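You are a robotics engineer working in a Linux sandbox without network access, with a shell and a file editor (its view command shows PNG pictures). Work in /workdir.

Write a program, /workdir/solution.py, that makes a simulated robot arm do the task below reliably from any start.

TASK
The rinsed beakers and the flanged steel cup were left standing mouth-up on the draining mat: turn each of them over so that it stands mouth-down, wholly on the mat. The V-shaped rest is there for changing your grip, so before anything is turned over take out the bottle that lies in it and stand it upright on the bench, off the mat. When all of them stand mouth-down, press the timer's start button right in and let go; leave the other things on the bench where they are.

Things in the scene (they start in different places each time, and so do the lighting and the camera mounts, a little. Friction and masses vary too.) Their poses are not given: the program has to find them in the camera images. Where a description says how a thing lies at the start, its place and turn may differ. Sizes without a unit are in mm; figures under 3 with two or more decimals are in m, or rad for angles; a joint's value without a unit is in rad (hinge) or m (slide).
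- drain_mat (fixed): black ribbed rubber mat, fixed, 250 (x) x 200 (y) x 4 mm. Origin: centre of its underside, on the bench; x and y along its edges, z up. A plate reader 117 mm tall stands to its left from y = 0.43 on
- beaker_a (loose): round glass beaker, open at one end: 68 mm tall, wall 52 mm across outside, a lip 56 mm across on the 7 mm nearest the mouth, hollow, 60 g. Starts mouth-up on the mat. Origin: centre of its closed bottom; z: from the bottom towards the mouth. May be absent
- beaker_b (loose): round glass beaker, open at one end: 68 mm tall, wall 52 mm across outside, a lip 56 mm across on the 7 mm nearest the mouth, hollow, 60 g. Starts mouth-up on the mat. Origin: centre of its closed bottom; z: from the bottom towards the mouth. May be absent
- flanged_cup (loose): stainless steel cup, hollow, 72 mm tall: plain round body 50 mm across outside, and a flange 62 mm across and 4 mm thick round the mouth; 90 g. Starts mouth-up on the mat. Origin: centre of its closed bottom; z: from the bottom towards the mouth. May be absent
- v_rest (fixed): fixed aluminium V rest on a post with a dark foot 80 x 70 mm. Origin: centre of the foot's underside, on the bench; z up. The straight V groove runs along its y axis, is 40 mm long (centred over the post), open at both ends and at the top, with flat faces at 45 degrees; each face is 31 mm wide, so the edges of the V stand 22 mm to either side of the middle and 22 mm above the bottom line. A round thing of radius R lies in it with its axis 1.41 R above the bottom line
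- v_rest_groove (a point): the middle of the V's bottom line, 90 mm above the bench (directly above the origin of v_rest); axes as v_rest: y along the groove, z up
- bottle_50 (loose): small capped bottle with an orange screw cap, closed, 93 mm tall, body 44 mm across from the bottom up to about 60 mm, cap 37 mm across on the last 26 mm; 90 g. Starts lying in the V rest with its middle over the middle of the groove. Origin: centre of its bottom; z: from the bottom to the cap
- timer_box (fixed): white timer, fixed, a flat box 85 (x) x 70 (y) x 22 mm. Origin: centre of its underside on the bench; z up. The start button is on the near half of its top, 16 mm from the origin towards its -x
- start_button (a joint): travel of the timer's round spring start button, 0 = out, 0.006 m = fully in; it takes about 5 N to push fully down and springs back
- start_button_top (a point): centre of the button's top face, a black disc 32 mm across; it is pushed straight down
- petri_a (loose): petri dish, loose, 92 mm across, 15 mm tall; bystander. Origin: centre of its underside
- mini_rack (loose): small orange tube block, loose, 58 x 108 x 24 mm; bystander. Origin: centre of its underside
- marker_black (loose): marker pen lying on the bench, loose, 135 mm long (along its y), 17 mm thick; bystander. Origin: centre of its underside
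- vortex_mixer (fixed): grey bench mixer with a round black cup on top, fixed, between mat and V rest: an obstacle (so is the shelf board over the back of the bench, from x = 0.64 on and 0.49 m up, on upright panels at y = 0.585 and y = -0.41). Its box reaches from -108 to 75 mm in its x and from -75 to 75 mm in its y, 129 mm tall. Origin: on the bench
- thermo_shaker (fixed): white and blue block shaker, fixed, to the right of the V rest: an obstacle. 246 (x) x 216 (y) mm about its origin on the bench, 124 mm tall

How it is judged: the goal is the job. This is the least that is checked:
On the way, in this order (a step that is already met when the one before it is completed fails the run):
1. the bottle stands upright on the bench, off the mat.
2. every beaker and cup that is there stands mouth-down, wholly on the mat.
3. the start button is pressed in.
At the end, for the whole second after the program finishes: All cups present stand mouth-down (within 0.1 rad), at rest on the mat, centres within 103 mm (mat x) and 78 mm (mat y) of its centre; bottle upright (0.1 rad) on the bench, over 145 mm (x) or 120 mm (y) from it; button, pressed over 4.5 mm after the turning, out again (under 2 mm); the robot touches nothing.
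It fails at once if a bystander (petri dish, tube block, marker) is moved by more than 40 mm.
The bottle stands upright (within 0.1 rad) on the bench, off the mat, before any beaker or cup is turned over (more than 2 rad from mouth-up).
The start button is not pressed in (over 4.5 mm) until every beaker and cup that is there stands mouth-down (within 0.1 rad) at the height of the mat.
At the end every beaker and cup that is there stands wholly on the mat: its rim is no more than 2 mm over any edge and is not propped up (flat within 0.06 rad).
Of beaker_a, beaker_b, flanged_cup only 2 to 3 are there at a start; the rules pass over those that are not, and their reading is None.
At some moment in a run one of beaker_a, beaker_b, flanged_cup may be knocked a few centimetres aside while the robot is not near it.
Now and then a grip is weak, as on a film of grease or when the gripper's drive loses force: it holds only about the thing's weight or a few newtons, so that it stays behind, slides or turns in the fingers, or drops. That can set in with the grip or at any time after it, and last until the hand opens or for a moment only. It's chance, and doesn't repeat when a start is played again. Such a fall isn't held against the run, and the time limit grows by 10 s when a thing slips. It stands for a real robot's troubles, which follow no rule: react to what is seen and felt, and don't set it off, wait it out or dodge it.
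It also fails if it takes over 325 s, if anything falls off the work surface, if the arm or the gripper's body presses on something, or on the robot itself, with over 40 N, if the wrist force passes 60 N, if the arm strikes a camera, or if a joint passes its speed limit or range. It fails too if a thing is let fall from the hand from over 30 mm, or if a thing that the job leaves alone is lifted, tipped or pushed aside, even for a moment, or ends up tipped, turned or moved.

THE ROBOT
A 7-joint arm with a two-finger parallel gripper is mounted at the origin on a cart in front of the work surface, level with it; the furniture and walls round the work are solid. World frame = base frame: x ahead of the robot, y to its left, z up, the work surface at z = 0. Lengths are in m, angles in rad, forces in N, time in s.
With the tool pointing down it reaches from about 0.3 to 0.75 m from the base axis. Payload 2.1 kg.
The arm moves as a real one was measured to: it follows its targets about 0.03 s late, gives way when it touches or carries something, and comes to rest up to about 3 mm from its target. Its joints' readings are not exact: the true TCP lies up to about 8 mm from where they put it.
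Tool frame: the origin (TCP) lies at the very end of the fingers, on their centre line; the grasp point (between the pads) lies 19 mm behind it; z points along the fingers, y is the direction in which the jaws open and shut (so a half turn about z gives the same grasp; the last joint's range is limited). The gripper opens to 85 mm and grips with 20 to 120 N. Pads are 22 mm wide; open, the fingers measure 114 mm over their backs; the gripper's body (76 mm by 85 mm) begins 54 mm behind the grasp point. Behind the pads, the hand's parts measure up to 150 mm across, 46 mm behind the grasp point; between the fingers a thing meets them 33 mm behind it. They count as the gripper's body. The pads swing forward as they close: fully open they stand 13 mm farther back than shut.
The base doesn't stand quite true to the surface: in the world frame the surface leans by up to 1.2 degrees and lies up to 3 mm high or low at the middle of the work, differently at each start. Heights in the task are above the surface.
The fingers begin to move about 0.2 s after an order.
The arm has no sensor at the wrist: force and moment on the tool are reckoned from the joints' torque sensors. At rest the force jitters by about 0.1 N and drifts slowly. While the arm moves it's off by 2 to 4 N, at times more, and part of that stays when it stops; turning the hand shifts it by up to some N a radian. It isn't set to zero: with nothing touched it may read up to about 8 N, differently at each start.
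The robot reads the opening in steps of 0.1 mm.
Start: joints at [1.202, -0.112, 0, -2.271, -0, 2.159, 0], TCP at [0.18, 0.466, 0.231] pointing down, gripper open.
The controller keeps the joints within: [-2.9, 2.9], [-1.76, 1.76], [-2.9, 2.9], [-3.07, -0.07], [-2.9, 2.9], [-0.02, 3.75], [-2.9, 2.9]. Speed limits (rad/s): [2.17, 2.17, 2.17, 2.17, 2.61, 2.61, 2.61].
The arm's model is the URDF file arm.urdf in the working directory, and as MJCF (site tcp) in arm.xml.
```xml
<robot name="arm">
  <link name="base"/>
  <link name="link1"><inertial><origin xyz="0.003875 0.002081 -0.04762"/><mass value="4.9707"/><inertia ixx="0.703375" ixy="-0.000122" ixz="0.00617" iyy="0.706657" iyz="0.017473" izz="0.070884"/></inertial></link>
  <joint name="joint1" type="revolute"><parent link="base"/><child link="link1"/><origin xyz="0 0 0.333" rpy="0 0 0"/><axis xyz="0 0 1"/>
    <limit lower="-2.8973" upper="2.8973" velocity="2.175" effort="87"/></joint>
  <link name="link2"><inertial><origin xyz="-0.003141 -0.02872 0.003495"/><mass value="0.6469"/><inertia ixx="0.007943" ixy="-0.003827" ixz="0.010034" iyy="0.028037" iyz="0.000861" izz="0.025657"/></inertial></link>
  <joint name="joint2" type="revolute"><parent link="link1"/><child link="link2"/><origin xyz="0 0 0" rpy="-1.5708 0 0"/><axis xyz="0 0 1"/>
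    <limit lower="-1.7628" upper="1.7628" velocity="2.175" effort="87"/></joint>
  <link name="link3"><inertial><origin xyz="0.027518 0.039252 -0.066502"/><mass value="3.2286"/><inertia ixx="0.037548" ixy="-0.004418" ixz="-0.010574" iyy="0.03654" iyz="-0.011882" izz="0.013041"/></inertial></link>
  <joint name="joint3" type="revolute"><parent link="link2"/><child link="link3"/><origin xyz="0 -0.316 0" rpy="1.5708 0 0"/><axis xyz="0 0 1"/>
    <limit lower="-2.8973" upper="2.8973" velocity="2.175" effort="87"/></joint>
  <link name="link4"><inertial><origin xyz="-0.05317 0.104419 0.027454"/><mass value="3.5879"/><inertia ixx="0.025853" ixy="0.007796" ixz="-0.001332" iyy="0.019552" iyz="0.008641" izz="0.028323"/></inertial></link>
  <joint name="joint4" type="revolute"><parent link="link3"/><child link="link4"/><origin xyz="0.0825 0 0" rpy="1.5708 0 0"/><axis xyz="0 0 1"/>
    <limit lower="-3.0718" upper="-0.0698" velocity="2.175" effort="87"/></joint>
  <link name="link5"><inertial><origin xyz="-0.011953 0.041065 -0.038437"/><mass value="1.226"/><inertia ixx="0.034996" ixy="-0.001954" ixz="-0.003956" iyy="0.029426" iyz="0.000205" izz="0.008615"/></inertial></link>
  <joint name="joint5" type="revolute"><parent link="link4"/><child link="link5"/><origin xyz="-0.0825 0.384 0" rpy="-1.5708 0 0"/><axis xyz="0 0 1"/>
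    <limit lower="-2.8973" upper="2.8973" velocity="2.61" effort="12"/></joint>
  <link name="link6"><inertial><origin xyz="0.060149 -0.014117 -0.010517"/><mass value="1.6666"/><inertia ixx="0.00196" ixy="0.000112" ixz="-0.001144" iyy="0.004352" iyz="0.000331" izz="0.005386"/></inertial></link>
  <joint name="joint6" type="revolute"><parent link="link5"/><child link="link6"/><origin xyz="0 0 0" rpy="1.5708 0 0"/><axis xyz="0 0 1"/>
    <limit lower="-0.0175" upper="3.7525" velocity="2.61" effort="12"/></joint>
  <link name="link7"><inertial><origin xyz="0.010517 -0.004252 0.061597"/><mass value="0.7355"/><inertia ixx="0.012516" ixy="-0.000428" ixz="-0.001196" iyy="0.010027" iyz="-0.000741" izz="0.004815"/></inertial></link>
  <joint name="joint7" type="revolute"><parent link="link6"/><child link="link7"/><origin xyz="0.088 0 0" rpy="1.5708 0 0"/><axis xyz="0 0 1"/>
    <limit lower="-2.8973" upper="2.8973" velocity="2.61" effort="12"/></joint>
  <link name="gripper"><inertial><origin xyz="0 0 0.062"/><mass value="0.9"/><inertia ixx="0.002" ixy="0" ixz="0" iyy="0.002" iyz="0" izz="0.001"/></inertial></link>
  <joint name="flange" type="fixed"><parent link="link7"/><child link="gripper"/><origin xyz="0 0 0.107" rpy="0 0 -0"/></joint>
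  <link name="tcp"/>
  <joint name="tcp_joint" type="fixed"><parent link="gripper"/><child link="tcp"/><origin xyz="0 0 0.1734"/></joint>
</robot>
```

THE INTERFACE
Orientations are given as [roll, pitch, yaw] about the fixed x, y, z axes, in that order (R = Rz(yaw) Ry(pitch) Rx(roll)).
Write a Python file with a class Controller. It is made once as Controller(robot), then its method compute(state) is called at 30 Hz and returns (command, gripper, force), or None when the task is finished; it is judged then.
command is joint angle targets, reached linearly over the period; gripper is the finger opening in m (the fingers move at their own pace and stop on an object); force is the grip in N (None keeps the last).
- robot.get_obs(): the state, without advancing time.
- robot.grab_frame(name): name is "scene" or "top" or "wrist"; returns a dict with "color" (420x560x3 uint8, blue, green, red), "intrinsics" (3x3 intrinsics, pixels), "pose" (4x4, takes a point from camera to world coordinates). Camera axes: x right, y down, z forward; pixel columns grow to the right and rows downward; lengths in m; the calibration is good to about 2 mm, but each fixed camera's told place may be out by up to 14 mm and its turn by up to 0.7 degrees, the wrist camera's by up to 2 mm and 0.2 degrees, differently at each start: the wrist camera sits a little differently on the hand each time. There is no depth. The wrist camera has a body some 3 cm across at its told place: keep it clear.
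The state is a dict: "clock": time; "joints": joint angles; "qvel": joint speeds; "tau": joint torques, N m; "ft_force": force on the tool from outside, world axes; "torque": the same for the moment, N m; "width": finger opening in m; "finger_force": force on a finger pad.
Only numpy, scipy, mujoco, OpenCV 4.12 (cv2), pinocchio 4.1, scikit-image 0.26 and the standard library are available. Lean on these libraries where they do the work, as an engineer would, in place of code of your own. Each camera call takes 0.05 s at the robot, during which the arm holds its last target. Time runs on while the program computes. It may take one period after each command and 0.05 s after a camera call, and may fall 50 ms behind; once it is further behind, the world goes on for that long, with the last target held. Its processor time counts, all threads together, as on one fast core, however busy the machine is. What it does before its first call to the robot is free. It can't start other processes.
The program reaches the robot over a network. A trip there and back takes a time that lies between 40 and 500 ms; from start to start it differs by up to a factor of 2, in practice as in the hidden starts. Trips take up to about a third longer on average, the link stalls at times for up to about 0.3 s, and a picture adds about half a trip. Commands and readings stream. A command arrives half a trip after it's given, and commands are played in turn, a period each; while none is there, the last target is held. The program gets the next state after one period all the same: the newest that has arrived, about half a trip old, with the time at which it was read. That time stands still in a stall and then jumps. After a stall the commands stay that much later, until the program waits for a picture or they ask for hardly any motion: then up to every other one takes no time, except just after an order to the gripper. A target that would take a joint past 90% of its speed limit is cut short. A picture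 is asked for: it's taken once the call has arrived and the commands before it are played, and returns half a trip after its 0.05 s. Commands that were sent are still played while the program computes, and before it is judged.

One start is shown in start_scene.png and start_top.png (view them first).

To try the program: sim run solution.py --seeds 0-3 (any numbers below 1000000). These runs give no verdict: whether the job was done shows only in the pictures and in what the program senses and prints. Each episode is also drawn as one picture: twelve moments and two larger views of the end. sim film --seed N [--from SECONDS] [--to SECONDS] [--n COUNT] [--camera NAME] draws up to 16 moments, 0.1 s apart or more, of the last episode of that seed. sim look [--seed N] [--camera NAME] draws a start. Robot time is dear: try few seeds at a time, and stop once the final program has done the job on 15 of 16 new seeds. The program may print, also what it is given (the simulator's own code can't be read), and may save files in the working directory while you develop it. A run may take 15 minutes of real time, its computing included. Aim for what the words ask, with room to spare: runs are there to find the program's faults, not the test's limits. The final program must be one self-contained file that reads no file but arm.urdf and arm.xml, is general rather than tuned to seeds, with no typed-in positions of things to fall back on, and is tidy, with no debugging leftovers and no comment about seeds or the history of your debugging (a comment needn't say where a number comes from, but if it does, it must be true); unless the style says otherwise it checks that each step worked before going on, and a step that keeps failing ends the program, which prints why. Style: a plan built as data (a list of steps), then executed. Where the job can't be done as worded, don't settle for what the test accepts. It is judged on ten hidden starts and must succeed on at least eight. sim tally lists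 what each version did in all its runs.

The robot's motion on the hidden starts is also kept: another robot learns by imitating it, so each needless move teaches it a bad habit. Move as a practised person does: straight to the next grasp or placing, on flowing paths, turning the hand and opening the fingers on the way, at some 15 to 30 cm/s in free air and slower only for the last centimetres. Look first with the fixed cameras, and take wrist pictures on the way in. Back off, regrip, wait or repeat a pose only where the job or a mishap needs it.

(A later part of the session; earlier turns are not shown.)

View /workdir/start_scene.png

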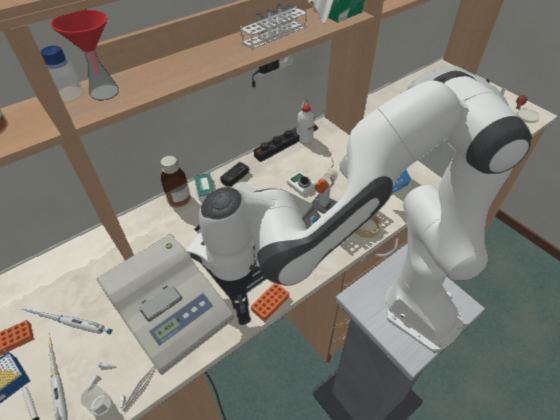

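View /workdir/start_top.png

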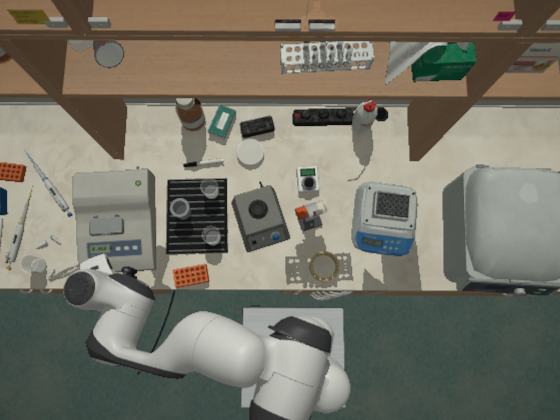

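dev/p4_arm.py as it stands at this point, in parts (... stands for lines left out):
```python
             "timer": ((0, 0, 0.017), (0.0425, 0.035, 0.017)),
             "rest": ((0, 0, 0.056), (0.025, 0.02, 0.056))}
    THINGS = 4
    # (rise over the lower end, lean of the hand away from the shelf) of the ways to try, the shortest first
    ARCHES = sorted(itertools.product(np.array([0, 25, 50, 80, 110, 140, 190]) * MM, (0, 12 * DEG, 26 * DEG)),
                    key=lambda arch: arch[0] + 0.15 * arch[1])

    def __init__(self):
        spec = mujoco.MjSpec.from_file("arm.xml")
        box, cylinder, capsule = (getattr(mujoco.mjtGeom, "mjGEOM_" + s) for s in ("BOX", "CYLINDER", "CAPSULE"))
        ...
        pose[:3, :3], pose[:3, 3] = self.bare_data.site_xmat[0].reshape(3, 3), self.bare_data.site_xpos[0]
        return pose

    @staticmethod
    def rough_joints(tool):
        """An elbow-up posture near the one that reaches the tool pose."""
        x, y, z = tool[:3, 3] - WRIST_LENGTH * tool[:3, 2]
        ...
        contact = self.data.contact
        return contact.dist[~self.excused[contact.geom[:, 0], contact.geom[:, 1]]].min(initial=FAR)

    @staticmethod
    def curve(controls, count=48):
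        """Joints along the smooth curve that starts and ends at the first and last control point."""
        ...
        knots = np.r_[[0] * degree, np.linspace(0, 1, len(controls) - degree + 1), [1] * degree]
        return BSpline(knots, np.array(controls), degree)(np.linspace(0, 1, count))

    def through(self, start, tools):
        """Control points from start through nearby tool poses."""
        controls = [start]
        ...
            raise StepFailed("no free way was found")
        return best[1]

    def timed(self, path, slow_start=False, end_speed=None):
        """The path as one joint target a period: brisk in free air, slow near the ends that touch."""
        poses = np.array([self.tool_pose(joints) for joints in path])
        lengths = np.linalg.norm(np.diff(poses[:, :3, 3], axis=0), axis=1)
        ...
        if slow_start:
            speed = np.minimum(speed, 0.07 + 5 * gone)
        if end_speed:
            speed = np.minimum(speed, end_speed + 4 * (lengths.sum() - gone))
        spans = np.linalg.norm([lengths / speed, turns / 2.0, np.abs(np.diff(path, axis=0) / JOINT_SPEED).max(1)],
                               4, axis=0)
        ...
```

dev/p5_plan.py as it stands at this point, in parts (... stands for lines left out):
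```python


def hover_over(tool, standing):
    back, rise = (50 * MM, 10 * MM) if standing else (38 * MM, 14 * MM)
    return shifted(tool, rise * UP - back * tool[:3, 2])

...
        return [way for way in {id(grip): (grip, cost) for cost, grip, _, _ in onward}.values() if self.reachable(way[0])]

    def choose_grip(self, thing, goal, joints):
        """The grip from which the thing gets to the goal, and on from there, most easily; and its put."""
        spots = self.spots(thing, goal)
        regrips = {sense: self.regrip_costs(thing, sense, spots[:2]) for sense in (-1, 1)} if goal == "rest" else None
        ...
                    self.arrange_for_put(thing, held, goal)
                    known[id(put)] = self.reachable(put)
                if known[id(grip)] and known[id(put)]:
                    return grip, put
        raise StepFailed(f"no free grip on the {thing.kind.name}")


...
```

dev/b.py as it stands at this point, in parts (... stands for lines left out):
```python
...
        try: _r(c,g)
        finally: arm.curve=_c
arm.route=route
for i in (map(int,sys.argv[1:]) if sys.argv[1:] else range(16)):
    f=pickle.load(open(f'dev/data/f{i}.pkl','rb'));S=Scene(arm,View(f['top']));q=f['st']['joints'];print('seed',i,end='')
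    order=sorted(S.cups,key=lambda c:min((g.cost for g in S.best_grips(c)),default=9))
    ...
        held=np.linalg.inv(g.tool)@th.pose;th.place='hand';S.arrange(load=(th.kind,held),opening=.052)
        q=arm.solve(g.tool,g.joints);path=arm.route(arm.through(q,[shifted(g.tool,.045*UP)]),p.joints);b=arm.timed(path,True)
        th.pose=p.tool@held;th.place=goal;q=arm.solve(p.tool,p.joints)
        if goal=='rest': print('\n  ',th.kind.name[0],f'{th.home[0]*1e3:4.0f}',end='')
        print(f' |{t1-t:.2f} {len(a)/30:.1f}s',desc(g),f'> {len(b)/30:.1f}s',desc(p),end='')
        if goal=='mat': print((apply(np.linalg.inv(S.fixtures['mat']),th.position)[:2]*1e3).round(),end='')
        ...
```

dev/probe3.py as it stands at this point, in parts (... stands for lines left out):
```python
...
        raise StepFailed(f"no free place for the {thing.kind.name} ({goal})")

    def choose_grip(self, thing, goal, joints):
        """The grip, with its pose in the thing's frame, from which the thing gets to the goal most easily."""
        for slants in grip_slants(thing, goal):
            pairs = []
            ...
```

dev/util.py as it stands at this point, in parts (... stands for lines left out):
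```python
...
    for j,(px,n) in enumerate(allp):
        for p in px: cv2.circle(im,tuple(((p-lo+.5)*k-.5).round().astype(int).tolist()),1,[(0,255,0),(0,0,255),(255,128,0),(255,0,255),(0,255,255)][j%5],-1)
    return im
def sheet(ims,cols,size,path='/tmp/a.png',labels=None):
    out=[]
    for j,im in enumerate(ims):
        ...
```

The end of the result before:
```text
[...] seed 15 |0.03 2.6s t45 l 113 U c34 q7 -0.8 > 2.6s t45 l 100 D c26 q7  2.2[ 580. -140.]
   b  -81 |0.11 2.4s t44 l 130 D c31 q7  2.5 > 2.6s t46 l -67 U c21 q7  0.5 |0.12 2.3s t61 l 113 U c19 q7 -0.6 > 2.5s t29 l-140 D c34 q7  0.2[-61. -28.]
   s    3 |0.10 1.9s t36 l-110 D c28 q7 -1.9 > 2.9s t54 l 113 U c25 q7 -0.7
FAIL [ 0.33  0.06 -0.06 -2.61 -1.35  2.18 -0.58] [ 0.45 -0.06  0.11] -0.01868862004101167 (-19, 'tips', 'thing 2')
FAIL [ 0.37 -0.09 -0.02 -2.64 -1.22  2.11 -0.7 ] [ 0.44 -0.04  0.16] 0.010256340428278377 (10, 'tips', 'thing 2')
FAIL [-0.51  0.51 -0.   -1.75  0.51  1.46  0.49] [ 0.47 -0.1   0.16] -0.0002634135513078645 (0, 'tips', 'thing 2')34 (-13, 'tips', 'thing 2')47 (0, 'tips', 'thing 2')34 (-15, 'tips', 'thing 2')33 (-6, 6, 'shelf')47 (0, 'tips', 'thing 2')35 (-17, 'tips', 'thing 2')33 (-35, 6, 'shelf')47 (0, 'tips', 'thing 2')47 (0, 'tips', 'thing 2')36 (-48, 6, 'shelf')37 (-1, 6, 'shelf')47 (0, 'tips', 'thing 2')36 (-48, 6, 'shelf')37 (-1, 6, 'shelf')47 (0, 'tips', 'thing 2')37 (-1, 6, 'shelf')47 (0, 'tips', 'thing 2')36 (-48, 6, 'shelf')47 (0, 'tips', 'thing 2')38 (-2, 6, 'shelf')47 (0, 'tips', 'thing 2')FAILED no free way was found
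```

```bash
cd /workdir; python3 - <<'E'
s=open('dev/p4_arm.py').read()
a=s.index('    # (rise over the lower end');b=s.index('    def __init__')
s=s[:a]+'\n'+s[b:]
a=s.index('    @staticmethod\n    def curve');b=s.index('    def through')
s=s[:a]+'''    def near_misses(self, joints, wanted):
        """(shortfall, its gradient by the joints) for each clearance that is less than wanted."""
        if self.clearance(joints=joints) >= wanted:
            return []
        mujoco.mj_comPos(self.bare, self.bare_data)
        found, jacobian = [], np.zeros((3, 7))
        for contact in self.data.contact:
            if contact.dist < wanted and not self.excused[contact.geom1, contact.geom2]:
                sign, geom = (-1, contact.geom1) if self.model.geom_contype[contact.geom1] else (1, contact.geom2)
                body = min(self.model.geom_bodyid[geom], self.bare.nbody - 1)
                mujoco.mj_jac(self.bare, self.bare_data, jacobian, None, contact.pos, body)
                found.append((wanted - contact.dist, sign * contact.frame[:3] @ jacobian))
        return found

    @staticmethod
    def blend(controls, count=49):
        """The matrix that makes of that many control points a smooth curve from the first to the last."""
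        degree = min(3, controls - 1)
        knots = np.r_[[0] * degree, np.linspace(0, 1, controls - degree + 1), [1] * degree]
        return BSpline(knots, np.eye(controls), degree)(np.linspace(0, 1, count))

    def curve(self, controls):
        return self.blend(len(controls)) @ np.array(controls)

'''+s[b:]
a=s.index('    def route');b=s.index('    def timed')
s=s[:a]+'''    def arch(self, start, goal, rise):
        """Three control points between two postures, at least `rise` above the lower of them."""
        ends = [self.tool_pose(joints)[:3, 3] for joints in (start, goal)]
        vias = []
        for share in (0.12, 0.5, 0.88):
            joints = start + (goal - start) * share
            tool = self.tool_pose(joints)
            tool[:3, 3] = ends[0] + (ends[1] - ends[0]) * share
            tool[2, 3] = max(tool[2, 3], min(ends[0][2], ends[1][2]) + rise)
            solved = self.solve(tool, joints)
            vias.append(joints if solved is None else solved)
        return vias

    def route(self, leaving, goal):
        """A curve that leaves along the given control points and goes clear of everything to the goal.
        The lowest arch that is nearly clear is taken, and then bent away from what it comes close to."""
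        blend = self.blend(len(leaving) + 4)
        checked = blend[1::2][blend[1::2, :len(leaving) - 1].sum(1) < 0.1]
        vias = slice(len(leaving), -1)
        # Near its ends the curve cannot be clearer than they are.
        ends = [min(ROOMY, 0.8 * self.clearance(joints=joints)) for joints in (leaving[-1], goal)]
        wanted = np.interp(np.linspace(0, 1, len(checked)), (0.1, 0.35, 0.75, 0.92), (ends[0], ROOMY, ROOMY, ends[1]))
        arches = []
        for rise in np.array([0, 30, 60, 90, 120, 160]) * MM:
            controls = np.array([*leaving, *self.arch(leaving[-1], goal, rise), goal])
            lack = max(w - self.clearance(joints=joints) for w, joints in zip(wanted, checked @ controls))
            arches.append((max(lack, 0) + 0.1 * rise, controls))
            if lack < 5 * MM:
                break
        for _, controls in sorted(arches, key=lambda arch: arch[0])[:3]:
            for _ in range(12):
                misses = [(lack, np.outer(weights[vias], gradient).ravel())
                          for weights, w in zip(checked, wanted) for lack, gradient in self.near_misses(weights @ controls, w)]
                if all(lack < 3 * MM for lack, _ in misses):
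                    return blend @ controls
                lacks, gradients = (np.array(column) for column in zip(*misses))
                step = np.linalg.solve(gradients.T @ gradients + 0.004 * np.eye(21), gradients.T @ (lacks + 2 * MM))
                step /= max(1, np.abs(step).max() / 0.2)
                controls[vias] = np.clip(controls[vias] + step.reshape(3, 7), JOINT_LOW, JOINT_HIGH)
        raise StepFailed("no free way was found")

'''+s[b:]
s=s.replace("SAFE = 9","ROOMY = 22 * MM     # the clearance kept on the way\nSAFE = 9")
open('dev/p4_arm.py','w').write(s)
s=open('dev/p5_plan.py').read()
s=s.replace("(38 * MM, 14 * MM)","(38 * MM, 25 * MM)")
open('dev/p5_plan.py','w').write(s)
s=open('dev/b.py').read()
a=s.index("def why");b=s.index("for i in (map")
s=s[:a]+'''V=len(sys.argv)>1
_p=print
def print(*a,**k):
    if V or 'FAILED' in a: _p(*a,**k)
'''+s[b:]
s=s.replace("    try:\n      for","    tot=0;cpu=0;mc=1;mz=0\n    try:\n      for").replace("        if goal=='rest':","        tot+=(len(a)+len(b))/30;cpu=max(cpu,time.process_time()-t);mc=min(mc,g.clearance,p.clearance);mz=max(mz,*(arm.tool_pose(j)[2,3] for j in path))\n        if goal=='rest':").replace("    print()\n","    _p(f' [{i}] moves {tot:.1f}s cpu {cpu:.2f} minclr {mc*1e3:.0f} zmax {mz:.2f}')\n")
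open('dev/b.py','w').write(s)
E
OMP_NUM_THREADS=1 python3 dev/b.py
```

```text
Traceback (most recent call last):
  File "/workdir/dev/b.py", line 26, in <module>
    if goal=='bench': print((th.position[:2]*1e3).round(),end='')
                      ~~~~~^^^^^^^^^^^^^^^^^^^^^^^^^^^^^^^^^^^^^^
  File "/workdir/dev/b.py", line 9, in print
    if V or 'FAILED' in a: _p(*a,**k)
            ^^^^^^^^^^^^^
ValueError: The truth value of an array with more than one element is ambiguous. Use a.any() or a.all()
```

```bash
cd /workdir; sed -i "s/if V or 'FAILED' in a/if V or str(a[0])=='FAILED'/" dev/b.py; OMP_NUM_THREADS=1 python3 dev/b.py
```

```text
 [0] moves 24.4s cpu 0.28 minclr 11 zmax 0.22
 [1] moves 22.3s cpu 0.21 minclr 10 zmax 0.21
 [2] moves 24.7s cpu 0.23 minclr 14 zmax 0.22
 [3] moves 32.7s cpu 0.21 minclr 19 zmax 0.23
 [4] moves 33.2s cpu 0.21 minclr 12 zmax 0.27
 [5] moves 35.0s cpu 0.46 minclr 11 zmax 0.23
 [6] moves 31.1s cpu 0.17 minclr 14 zmax 0.21
 [7] moves 32.4s cpu 0.13 minclr 15 zmax 0.22
 [8] moves 24.1s cpu 0.22 minclr 19 zmax 0.22
 [9] moves 32.4s cpu 0.17 minclr 12 zmax 0.22
 [10] moves 25.7s cpu 0.16 minclr 14 zmax 0.22
 [11] moves 32.7s cpu 0.13 minclr 19 zmax 0.27
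 [12] moves 23.8s cpu 0.12 minclr 16 zmax 0.22
 [13] moves 32.0s cpu 0.16 minclr 12 zmax 0.23
 [14] moves 33.1s cpu 0.23 minclr 9 zmax 0.21
 [15] moves 32.4s cpu 0.14 minclr 12 zmax 0.22
```

```bash
cd /workdir; python3 - <<'E'
s=open('dev/p4_arm.py').read()
s=s.replace('''    def timed(self, path, slow_start=False, end_speed=None):
        """The path as one joint target a period: brisk in free air, slow near the ends that touch."""''','''    def timed(self, path, slow_start=False, end_speed=None, slow_length=0.0):
        """The path as one joint target a period: brisk in free air, slow near the ends that touch."""''')
s=s.replace("end_speed + 4 * (lengths.sum() - gone))","end_speed + 4.5 * np.maximum(0, lengths.sum() - gone - slow_length))")
open('dev/p4_arm.py','w').write(s)
s=open('dev/p5_plan.py').read()
s=s.replace("                    return grip, put\n","                    return grip\n").replace("most easily; and its put.","most easily.")
open('dev/p5_plan.py','w').write(s)
E
cat > dev/p6_ctl.py <<'E'

# ---------------------------------------------------------------------------------------------
# The job
# ---------------------------------------------------------------------------------------------

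GOOD_FIT = 0.25
CREEP_SPEED = 0.022


@dataclass
class Step:
    action: str             # "pick", "put", "inspect" or "press"
    thing: Thing = None
    goal: str = None        # where the thing is being taken
    grip: Reach = None      # chosen ahead, while the fingers open at the end of the step before

    def __str__(self):
        return f"{self.action} {self.thing.kind.name} ({self.goal})" if self.thing else self.action


def spread_of(shifts, turns):
    return np.r_[np.array(shifts) * MM, np.array(turns) * DEG]


class Controller:
    def __init__(self, robot):
        self.robot = robot
        self.arm = Arm()
        self.scene = None
        self.state = None
        self.plan = []
        self.target = None      # the joints last commanded
        self.opening = OPEN     # the opening last commanded
        self.held = None        # (thing, its pose in the tool frame)
        self.way_out = []       # shifts of the tool by which the next move must begin
        self.job = self.run()

    def compute(self, state):
        self.state = state
        if self.target is None:
            self.target = np.array(state["joints"], float)
        try:
            self.target = next(self.job)
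        except StopIteration:
            return None
        return self.target, self.opening, GRIP_FORCE

    # -- the plan -------------------------------------------------------------------------------

    def make_plan(self):
        scene = self.scene
        moves = [(scene.bottle, "bench")]
        cups = sorted(scene.cups, key=lambda cup: min((grip.cost for grip in scene.best_grips(cup)), default=9))
        moves += [(cup, goal) for cup in cups for goal in ("rest", "mat")]
        return [Step(action, *move) for move in moves for action in ("pick", "put")] + [Step("press")]

    def run(self):
        try:
            self.scene = Scene(self.arm, View(self.robot.grab_frame("top")))
            self.plan = self.make_plan()
            while self.plan:
                step = self.plan.pop(0)
                yield from getattr(self, step.action)(step)
        except StepFailed as failure:
            print(f"Stopped: {failure}")

    # -- sensing --------------------------------------------------------------------------------

    @property
    def tool(self):
        return self.arm.tool_pose(self.state["joints"])

    def look(self):
        """A wrist picture with the fingers left out, and the tool's pose when it was taken."""
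        view = View(self.robot.grab_frame("wrist"))
        self.state = self.robot.get_obs()
        tool = view.pose @ np.linalg.inv(self.camera_mount)
        for corners in finger_corners(self.state["width"]):
            view.hide(apply(tool, corners))
        return view, tool

    def sight_mat(self, view):
        fit = view.locate(MAT_OUTLINE, self.scene.fixtures["mat"], spread_of((8, 8, 6), (0.6, 0.6, 0.8)),
                          [(0, 15 * MM, 3 * MM), (1, 15 * MM, 3 * MM), (2, 8 * MM, 8 * MM)], tries=2)
        if fit.score > GOOD_FIT:
            self.scene.correct("mat", fit.pose)

    def sight_rest(self, view):
        fit = view.locate(REST_OUTLINE, self.scene.fixtures["rest"], spread_of((5, 5, 4), (0.5, 0.5, 0.8)),
                          [(0, 10 * MM, 2 * MM), (1, 10 * MM, 2 * MM), (2, 6 * MM, 3 * MM)], tries=3)
        if fit.score > GOOD_FIT:
            self.scene.correct("rest", fit.pose)

    def sight(self, view, thing):
        """Locates a thing that is not in the hand."""
        scene, outline = self.scene, thing.kind.outline
        if not scene.measured:
            fit = view.locate(FULL_REST_OUTLINE, scene.fixtures["rest"], spread_of((20, 20, 8), (0.7, 0.7, 3)),
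                              [(0, 33 * MM, 3 * MM), (1, 33 * MM, 3 * MM), (2, 8 * MM, 8 * MM)], blur=3)
            scene.correct("rest", fit.pose)
        if thing.place == "rest":
            prior = pose_from_axes(thing.position, thing.axis, cross(thing.axis, UP))
            fit = view.locate(outline, prior, spread_of((4, 4, 6), (1.5, 1.5, 1)),
                              [(0, 6 * MM, 3 * MM), (1, 8 * MM, 2 * MM), (2, 14 * MM, 2 * MM)])
        else:
            self.sight_mat(view)
            fit = view.locate(outline, thing.pose, spread_of((30, 30, 4), (0.7, 0.7, 1)),
                              [(0, 48 * MM, 3 * MM), (1, 48 * MM, 3 * MM)], blur=3)
        if fit.score < GOOD_FIT:
            raise StepFailed(f"the {thing.kind.name} is not where it was")
        thing.pose = fit.pose

    def sight_held(self, view, tool):
        thing, held = self.held
        pose = tool @ held
        prior = pose_from_axes(pose[:3, 3], pose[:3, 2], tool[:3, 1])
        fit = view.locate(thing.kind.outline, prior, spread_of((4, 2, 4), (1, 5, 1)),
                          [(0, 6 * MM, 2 * MM), (2, 6 * MM, 2 * MM), (4, 9 * DEG, 3 * DEG)], blur=3)
        if fit.score < GOOD_FIT:
            raise StepFailed(f"the {thing.kind.name} has moved in the fingers")
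        self.held = thing, np.linalg.inv(tool) @ fit.pose
        view.hide(view.trace(thing.kind.outline, fit.pose[None])[0][0])

    # -- moving ---------------------------------------------------------------------------------

    def hold(self, seconds):
        for _ in range(round(seconds / PERIOD)):
            yield self.target

    def route_to(self, joints, opening):
        """Joint targets from here to a hover pose."""
        thing, held = self.held or (None, None)
        self.scene.arrange(opening=max(opening, self.opening), load=thing and (thing.kind, held))
        tool = self.arm.tool_pose(self.target)
        leaving = self.arm.through(self.target, [shifted(tool, offset) for offset in self.way_out])
        return self.arm.timed(self.arm.route(leaving, joints), slow_start=bool(self.way_out))

    def travel(self, targets, opening):
        """Follows a route, and sets the fingers' opening on the way."""
        self.way_out = []
        for i, target in enumerate(targets):
            if i == min(18, len(targets) // 2):
                self.opening = opening
            yield target
        yield from self.hold(2 * PERIOD)

    def lower(self, tool, above, below, force):
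        """Goes down to the tool pose, slowly from `above` it to at most `below` it, until a force is felt.
        Returns whether one was."""
        controls = self.arm.through(self.target, [shifted(tool, (above + 18 * MM) * UP), shifted(tool, above * UP),
                                                  shifted(tool, -below * UP)])
        targets = self.arm.timed(self.arm.curve(controls), end_speed=CREEP_SPEED, slow_length=above + below)
        at_rest, readings = self.state["ft_force"][2], []
        for target in [*targets, *[targets[-1]] * 5]:
            yield target
            readings.append(self.state["ft_force"][2])
            near = self.tool[2, 3] < tool[2, 3] + above + 3 * MM
            if readings[-1] - at_rest > force + 7 or (near and readings[-1] - np.median(readings[-14:]) > force):
                touch = shifted(self.arm.tool_pose(self.target), 0)
                touch[2, 3] = max(touch[2, 3], self.tool[2, 3] - 1.5 * MM)
                start, end = self.target, self.arm.through(self.target, [touch])[-1]
                for share in (0.3, 0.7, 1.0):
                    yield start + (end - start) * share
                return True
        return False

    def await_fingers(self):
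        """Waits until the fingers have reached their opening or have stopped on something."""
        start, widths = self.state["clock"], []
        while self.state["clock"] < start + 2.0:
            widths.append(self.state["width"])
            gripping = self.state["finger_force"] > 0.5 * GRIP_FORCE and self.opening < widths[-1] - 5 * MM
            if abs(widths[-1] - self.opening) < 2 * MM or (gripping and len(widths) > 2 and np.ptp(widths[-3:]) < 0.4 * MM):
                return
            yield self.target

    # -- the steps ------------------------------------------------------------------------------

    def pick(self, step):
        scene, thing = self.scene, step.thing
        if not hasattr(self, "camera_mount"):
            self.camera_mount = np.linalg.inv(self.tool) @ self.robot.grab_frame("wrist")["pose"]
        grip = step.grip or scene.choose_grip(thing, step.goal, self.target)
        yield from self.travel(self.route_to(grip.joints, grip_opening(thing)), grip_opening(thing))
        before = thing.pose
        self.sight(self.look()[0], thing)
        tool = follow(grip.tool, before, thing.pose)
        controls = self.arm.through(self.target, [shifted(tool, 4 * MM * UP - 22 * MM * tool[:3, 2]), tool])
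        targets = self.arm.timed(self.arm.curve(controls), end_speed=0.05)
        for i, target in enumerate(targets):
            if i == len(targets) - 3:
                self.opening = 0.0
            yield target
        self.held, thing.place = (thing, np.linalg.inv(tool) @ thing.pose), "hand"
        self.way_out = [22 * MM * UP, 45 * MM * UP]

    def put(self, step):
        scene, thing = self.scene, step.thing
        put = scene.choose_put(thing, self.held[1], step.goal, self.target)
        targets = self.route_to(put.joints, 2 * thing.kind.rim_radius)
        yield from self.await_fingers()
        if self.state["width"] < 25 * MM:
            raise StepFailed("nothing in the fingers")
        yield from self.travel(targets, 0.0)
        wanted = put.tool @ self.held[1]
        view, tool = self.look()
        self.sight_held(view, tool)
        if step.goal != "bench":
            before = scene.fixtures[step.goal]
            (self.sight_rest if step.goal == "rest" else self.sight_mat)(view)
            wanted = scene.fixtures[step.goal] @ np.linalg.inv(before) @ wanted
        tool = follow(put.tool, put.tool @ self.held[1], wanted)
        above, below = {"rest": (4, 3), "mat": (6, 10), "bench": (11, 15)}[step.goal]
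        touched = yield from self.lower(tool, above * MM, below * MM, 3.5)
        print("touched", touched, (self.tool[:3, 3] - tool[:3, 3]) * 1000)
        thing.pose, thing.place = self.tool @ self.held[1], step.goal
        self.opening, self.held = release_opening(thing.kind, step.goal), None
        self.way_out = [10 * MM * UP - 18 * MM * tool[:3, 2], 30 * MM * UP - 38 * MM * tool[:3, 2]]
        yield self.target
        coming = self.plan[0]
        if coming.action == "pick":
            coming.grip = scene.choose_grip(coming.thing, coming.goal, self.target)
        yield from self.await_fingers()
        view, tool = self.look()
        prior = pose_from_axes(thing.position, thing.axis, tool[:3, 1])
        fit = view.locate(thing.kind.outline, prior, spread_of((4, 4, 4), (2, 3, 1)),
                          [(0, 4 * MM, 2 * MM), (1, 4 * MM, 2 * MM), (2, 4 * MM, 2 * MM)], blur=3)

    def press(self, step):
        scene = self.scene
        timer = scene.fixtures["timer"]
        scene.arrange(opening=0.0, touching=("timer",))
        tools = [pose_from_axes(apply(timer, BUTTON_TOP), -UP, heading(a)) for a in np.arange(0, 360, 15) * DEG]
        options = scene.screened([Reach(tool, shifted(tool, 65 * MM * UP)) for tool in tools])
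        reach = next(r for r in sorted(options, key=lambda r: r.cost + effort(self.target, r.joints)) if scene.reachable(r))
        yield from self.travel(self.route_to(reach.joints, 0.0), 0.0)
        view, _ = self.look()
        fit = view.locate(TIMER_OUTLINE, timer, spread_of((10, 10, 6), (0.7, 0.7, 3)),
                          [(0, 18 * MM, 2 * MM), (1, 18 * MM, 2 * MM), (2, 8 * MM, 8 * MM)], blur=3)
        tool = shifted(reach.tool, apply(fit.pose, BUTTON_TOP) - reach.tool[:3, 3])
        touched = yield from self.lower(tool, 6 * MM, 18 * MM, 8)
        print("touched", touched, (self.tool[:3, 3] - tool[:3, 3]) * 1000)
        yield from self.hold(0.2)
        yield from self.arm.timed(self.arm.curve(self.arm.through(self.target, [shifted(tool, 50 * MM * UP)])), True)


def follow(tool, before, after):
    """The tool pose moved along with a round thing that has gone from one pose to another."""
    axis = cross(before[:3, 2], after[:3, 2])
    turn = make_pose(turn=unit(axis) * angle_between(before[:3, 2], after[:3, 2]))
    return make_pose(after[:3, 3]) @ turn @ make_pose(-before[:3, 3]) @ tool
E
cat > dev/shim.py <<'E'

# ---- development logging ----
import pickle as _pk, time as _tm
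_LOG = dict(ticks=[], frames=[], fits=[], notes=[])
_locate = View.locate
def _loc(self, outline, prior, spread, search=(), **k):
    t = _tm.process_time(); fit = _locate(self, outline, prior, spread, search, **k)
    names = {id(v): n for n, v in globals().items() if n.endswith('_OUTLINE')}
    names.update({id(k_.outline): n for n, k_ in globals().items() if isinstance(k_, Kind)})
    _LOG['fits'].append(dict(frame=len(_LOG['frames']) - 1, name=names.get(id(outline), '?'), prior=prior, spread=spread, search=search, kw=k, pose=fit.pose, score=fit.score, open=np.packbits(self.open), cpu=_tm.process_time() - t))
    return fit
View.locate = _loc
_print = print
def print(*a):
    _LOG['notes'].append((_LOG['ticks'][-1][0]['clock'] if _LOG['ticks'] else 0, ' '.join(map(str, a))))
    _print('%.1f' % _LOG['notes'][-1][0], *a)
np.set_printoptions(precision=1, suppress=True)
class _Robot:
    def __init__(s, r): s.r = r
    def get_obs(s): return s.r.get_obs()
    def grab_frame(s, n):
        f = s.r.grab_frame(n); _LOG['frames'].append((n, f, s.r.get_obs(), _LOG.get('step'))); return f
_Real = Controller
def _wrap(name):
    f = getattr(_Real, name)
    def g(self, step):
        _LOG['step'] = str(step); _LOG['notes'].append((self.state['clock'], '> ' + str(step)))
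        return (yield from f(self, step))
    setattr(_Real, name, g)
for _n in ('pick', 'put', 'press', 'inspect', 'find', 'set_down'):
    if hasattr(_Real, _n): _wrap(_n)
class Controller(_Real):
    def __init__(s, robot): super().__init__(_Robot(robot))
    def compute(s, state):
        try: out = super().compute(state)
        except Exception:
            import traceback; _print(traceback.format_exc()); out = None
        if out is None:
            key = abs(hash(tuple(_LOG['frames'][0][1]['pose'].ravel().round(4)))) % 100000
            _pk.dump(_LOG, open('dev/data/run_%d.pkl' % key, 'wb')); _print('log', key)
        else: _LOG['ticks'].append((state, out[0], out[1]))
        return out
E
cat > dev/run.sh <<'E'
#!/bin/bash
cd /workdir; cat dev/p[1-6]_*.py > solution.py; cat solution.py dev/shim.py > dev/logged.py
sim run dev/logged.py --seeds $1 > /tmp/run.out
python3 - <<'P'
import re,os
t=open('/tmp/run.out').read()
for m in re.finditer(r'seed (\d+):.*?log (\d+)',t,re.S):
    p=f'dev/data/run_{m[2]}.pkl'
    if os.path.exists(p): os.replace(p,f'dev/data/r{m[1]}.pkl')
print('\n'.join(l.replace('(forces smoothed over 0.04 s; joint_speed as a share of its limit)','') for l in t.splitlines() if not re.match(r'\s*(log \d|printed)',l)))
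P
E
chmod +x dev/run.sh; dev/run.sh 3
```

```text
seed 3: ran (62.31 s, 0.57 s of it while the program computed)
  peaks : {'wrist_N': 15.59, 'joint_speed': 0.66}
    8.2 touched True [-0.9  0.5  4. ]
    16.5 touched True [-1.   0.5  5.7]
    24.1 touched True [-0.9 -0.8  0.2]
    31.9 touched False [-1.6  0.3 -3.2]
    40.1 touched True [0.8 0.6 9.7]
    48.2 touched False [-0.4  0.7 -1.5]
    56.2 touched True [-1.4 -0.4  5. ]
    60.2 touched True [-0.9  0.3  6.8]
seed 3 drawn, picture: /workdir/pics/film_20_3.png
1 run
```

View /workdir/pics/film_20_3.png

```bash
cd /workdir; cat > dev/show.py <<'E'
exec(open('solution.py').read()+open('dev/util.py').read())
np.set_printoptions(precision=1,suppress=True)
L=pickle.load(open(f'dev/data/r{sys.argv[1]}.pkl','rb'))
lo,hi=(int(sys.argv[2]),int(sys.argv[3])) if len(sys.argv)>2 else (0,99)
ims=[];lab=[]
for i,(n,f,st,step) in enumerate(L['frames']):
    fits=[x for x in L['fits'] if x['frame']==i and x['name']!='?']
    if not lo<=i<=hi or (not fits and len(sys.argv)<3) or i==0: continue
    v=View(f);items=[]
    for x in fits:
        o=globals()[x['name']];o=getattr(o,'outline',o);items.append((o,x['pose']));D=np.linalg.inv(x['prior'])@x['pose']
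        print(i,f"{st['clock']:.1f}",step,x['name'][:8],f"{x['score']:.2f}",D[:3,3]*1e3,turn_of(D)/DEG,f"{x['cpu']:.2f}")
    ims.append(draw(v,items[-4:],(0,0,560,420),1));lab.append(f'{i} {step}')
sheet(ims[:12],3,(560,420),'/tmp/a.png',lab[:12])
if len(ims)>12: sheet(ims[12:24],3,(560,420),'/tmp/b.png',lab[12:24])
E
python3 dev/show.py 3
```

View /tmp/a.png

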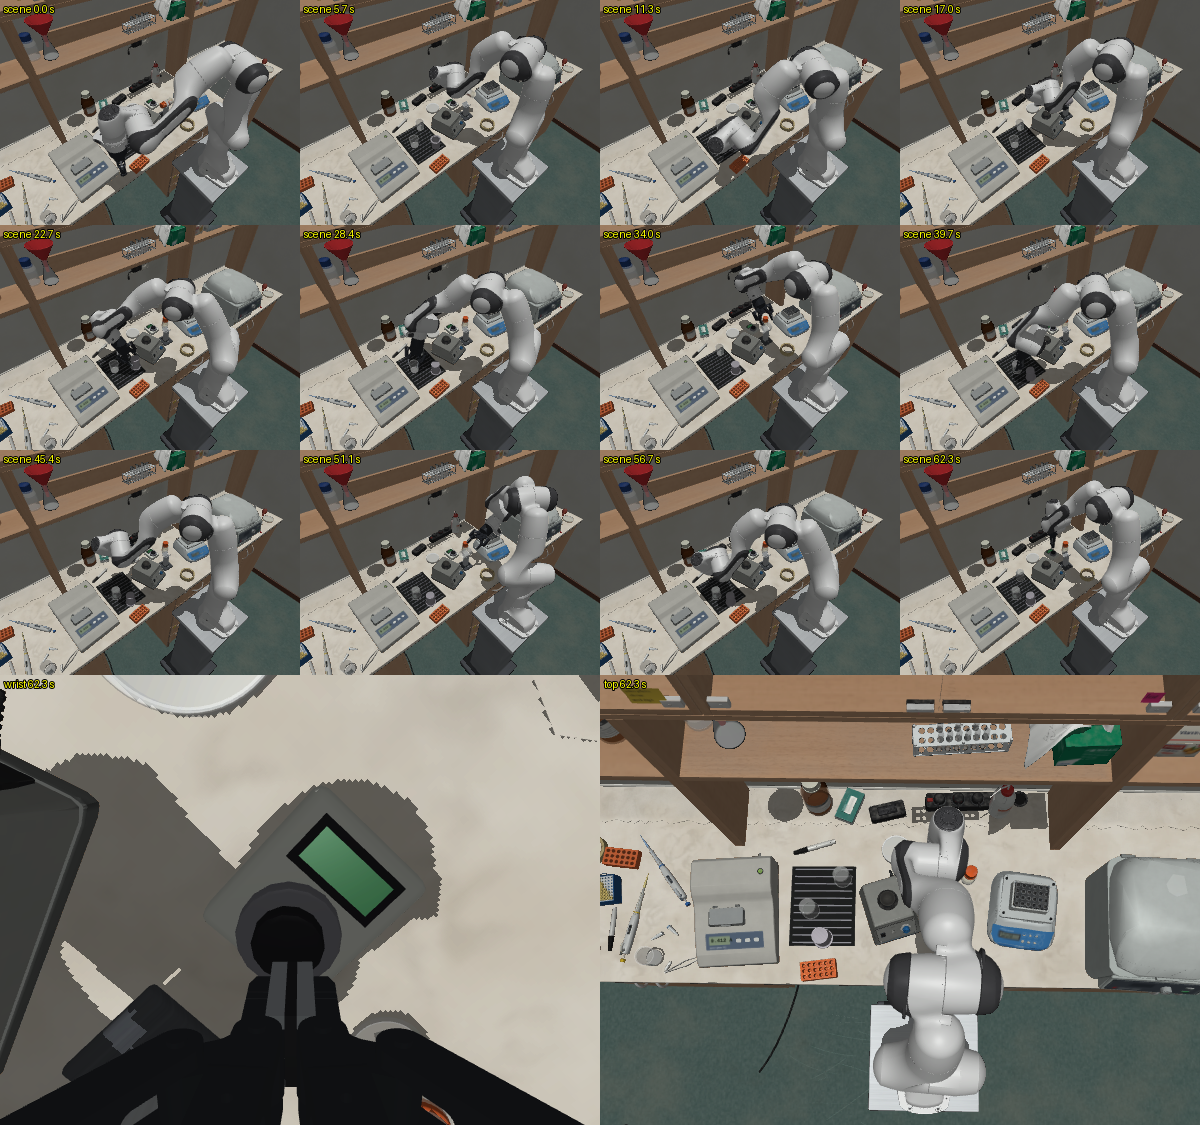

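```text
2 3.0 pick bottle (bench) FULL_RES 0.58 [ 3.9 16.3 -3.8] [ 0.9 -0.9  0.6] 0.08
2 3.0 pick bottle (bench) BOTTLE 0.57 [-1.  -0.1 -0.5] [ 0.2 -0.   0. ] 0.02
3 7.0 put bottle (bench) BOTTLE 0.52 [ 3.8 -0.7 -4. ] [ 0.1  2.6 -0. ] 0.02
4 9.0 put bottle (bench) BOTTLE 0.55 [ 0.5  0.8 -0.6] [-0.8  1.3  0. ] 0.01
5 11.6 pick steel cup (rest) MAT_OUTL 0.39 [-2.9  1.6 -0. ] [ 0.2 -0.3 -0.9] 0.03
5 11.6 pick steel cup (rest) STEEL_CU 0.66 [ 3.  -3.5 -0.3] [ 0.6 -0.4 -0. ] 0.05
6 15.8 put steel cup (rest) STEEL_CU 0.50 [-0.7 -0.8  0.7] [ 0.   0.5 -0. ] 0.01
6 15.8 put steel cup (rest) REST_OUT 0.29 [ 0.  -0.5  1.6] [-0.  0.  0.] 0.02
7 17.2 put steel cup (rest) STEEL_CU 0.51 [-0.1 -0.1 -0.3] [ 0.  -0.1  0. ] 0.01
8 19.3 pick steel cup (mat) STEEL_CU 0.53 [ 0.1  2.4 -5.1] [-0.7 -0.7  0. ] 0.02
9 23.0 put steel cup (mat) STEEL_CU 0.33 [ 0.8 -0.8  1.5] [ 0.1 -0.1  0. ] 0.02
9 23.0 put steel cup (mat) MAT_OUTL 0.00 [-3. -3. -0.] [0. 0. 0.] 0.01
10 24.7 put steel cup (mat) STEEL_CU 0.52 [-1.   0.   0.4] [ 0.1  2.2 -0. ] 0.01
11 27.1 pick beaker (rest) MAT_OUTL 0.43 [ 4.1  0.5 -3. ] [-0.2 -0.8  0.9] 0.02
11 27.1 pick beaker (rest) BEAKER 0.61 [ 1.4 -7.5  5.4] [ 0.3 -0.6  0. ] 0.04
12 30.8 put beaker (rest) BEAKER 0.44 [-0.3 -0.2  1. ] [ 0.8  0.2 -0. ] 0.02
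12 30.8 put beaker (rest) REST_OUT 0.23 [-0.9  0.   0.6] [ 0. -0. -0.] 0.02
13 32.6 put beaker (rest) BEAKER 0.52 [-1.3 -0.1  1.2] [-0.5  0.   0. ] 0.01
14 35.1 pick beaker (mat) BEAKER 0.38 [-6.6  4.3 -2.1] [-0.5  0.7 -0. ] 0.02
15 39.2 put beaker (mat) BEAKER 0.39 [-0.7 -0.6  1. ] [ 0.6 -0.2  0. ] 0.02
15 39.2 put beaker (mat) MAT_OUTL 0.39 [-12.4   3.   -5.4] [ 0.2  0.  -0.2] 0.02
16 40.8 put beaker (mat) BEAKER 0.43 [ 0.3 -1.6 -0.1] [-1.4 -2.4 -0. ] 0.02
17 43.0 pick beaker (rest) MAT_OUTL 0.50 [ 6.2 -8.6  3.3] [-0.   0.  -0.1] 0.02
17 43.0 pick beaker (rest) BEAKER 0.44 [ 5.8 -1.3  3.5] [ 0.3 -0.4 -0. ] 0.02
18 47.0 put beaker (rest) BEAKER 0.34 [ 0.1 -0.4  4.4] [-0.1 -1.6 -0. ] 0.03
18 47.0 put beaker (rest) REST_OUT 0.32 [ 0.   0.1 -2.9] [ 0.1 -0.1  0.2] 0.04
19 48.8 put beaker (rest) BEAKER 0.22 [-0.6  0.1 -2.6] [-0.3  1.4  0. ] 0.02
20 51.3 pick beaker (mat) BEAKER 0.40 [ 0.3  2.5 -4.6] [-0.7 -0.2  0. ] 0.02
21 55.3 put beaker (mat) BEAKER 0.40 [-0.6 -1.4  0.4] [ 0.1 -0.8  0. ] 0.02
21 55.3 put beaker (mat) MAT_OUTL 0.40 [10.4 -0.1  3.9] [ 0.1 -0.  -0.3] 0.02
22 56.9 put beaker (mat) BEAKER 0.32 [0.5 0.1 0.2] [ 0.4 -1.2 -0. ] 0.01
23 59.1 press TIMER_OU 0.46 [ 1.7 -7.8  5.1] [-0.1 -0.1 -0.3] 0.08
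```

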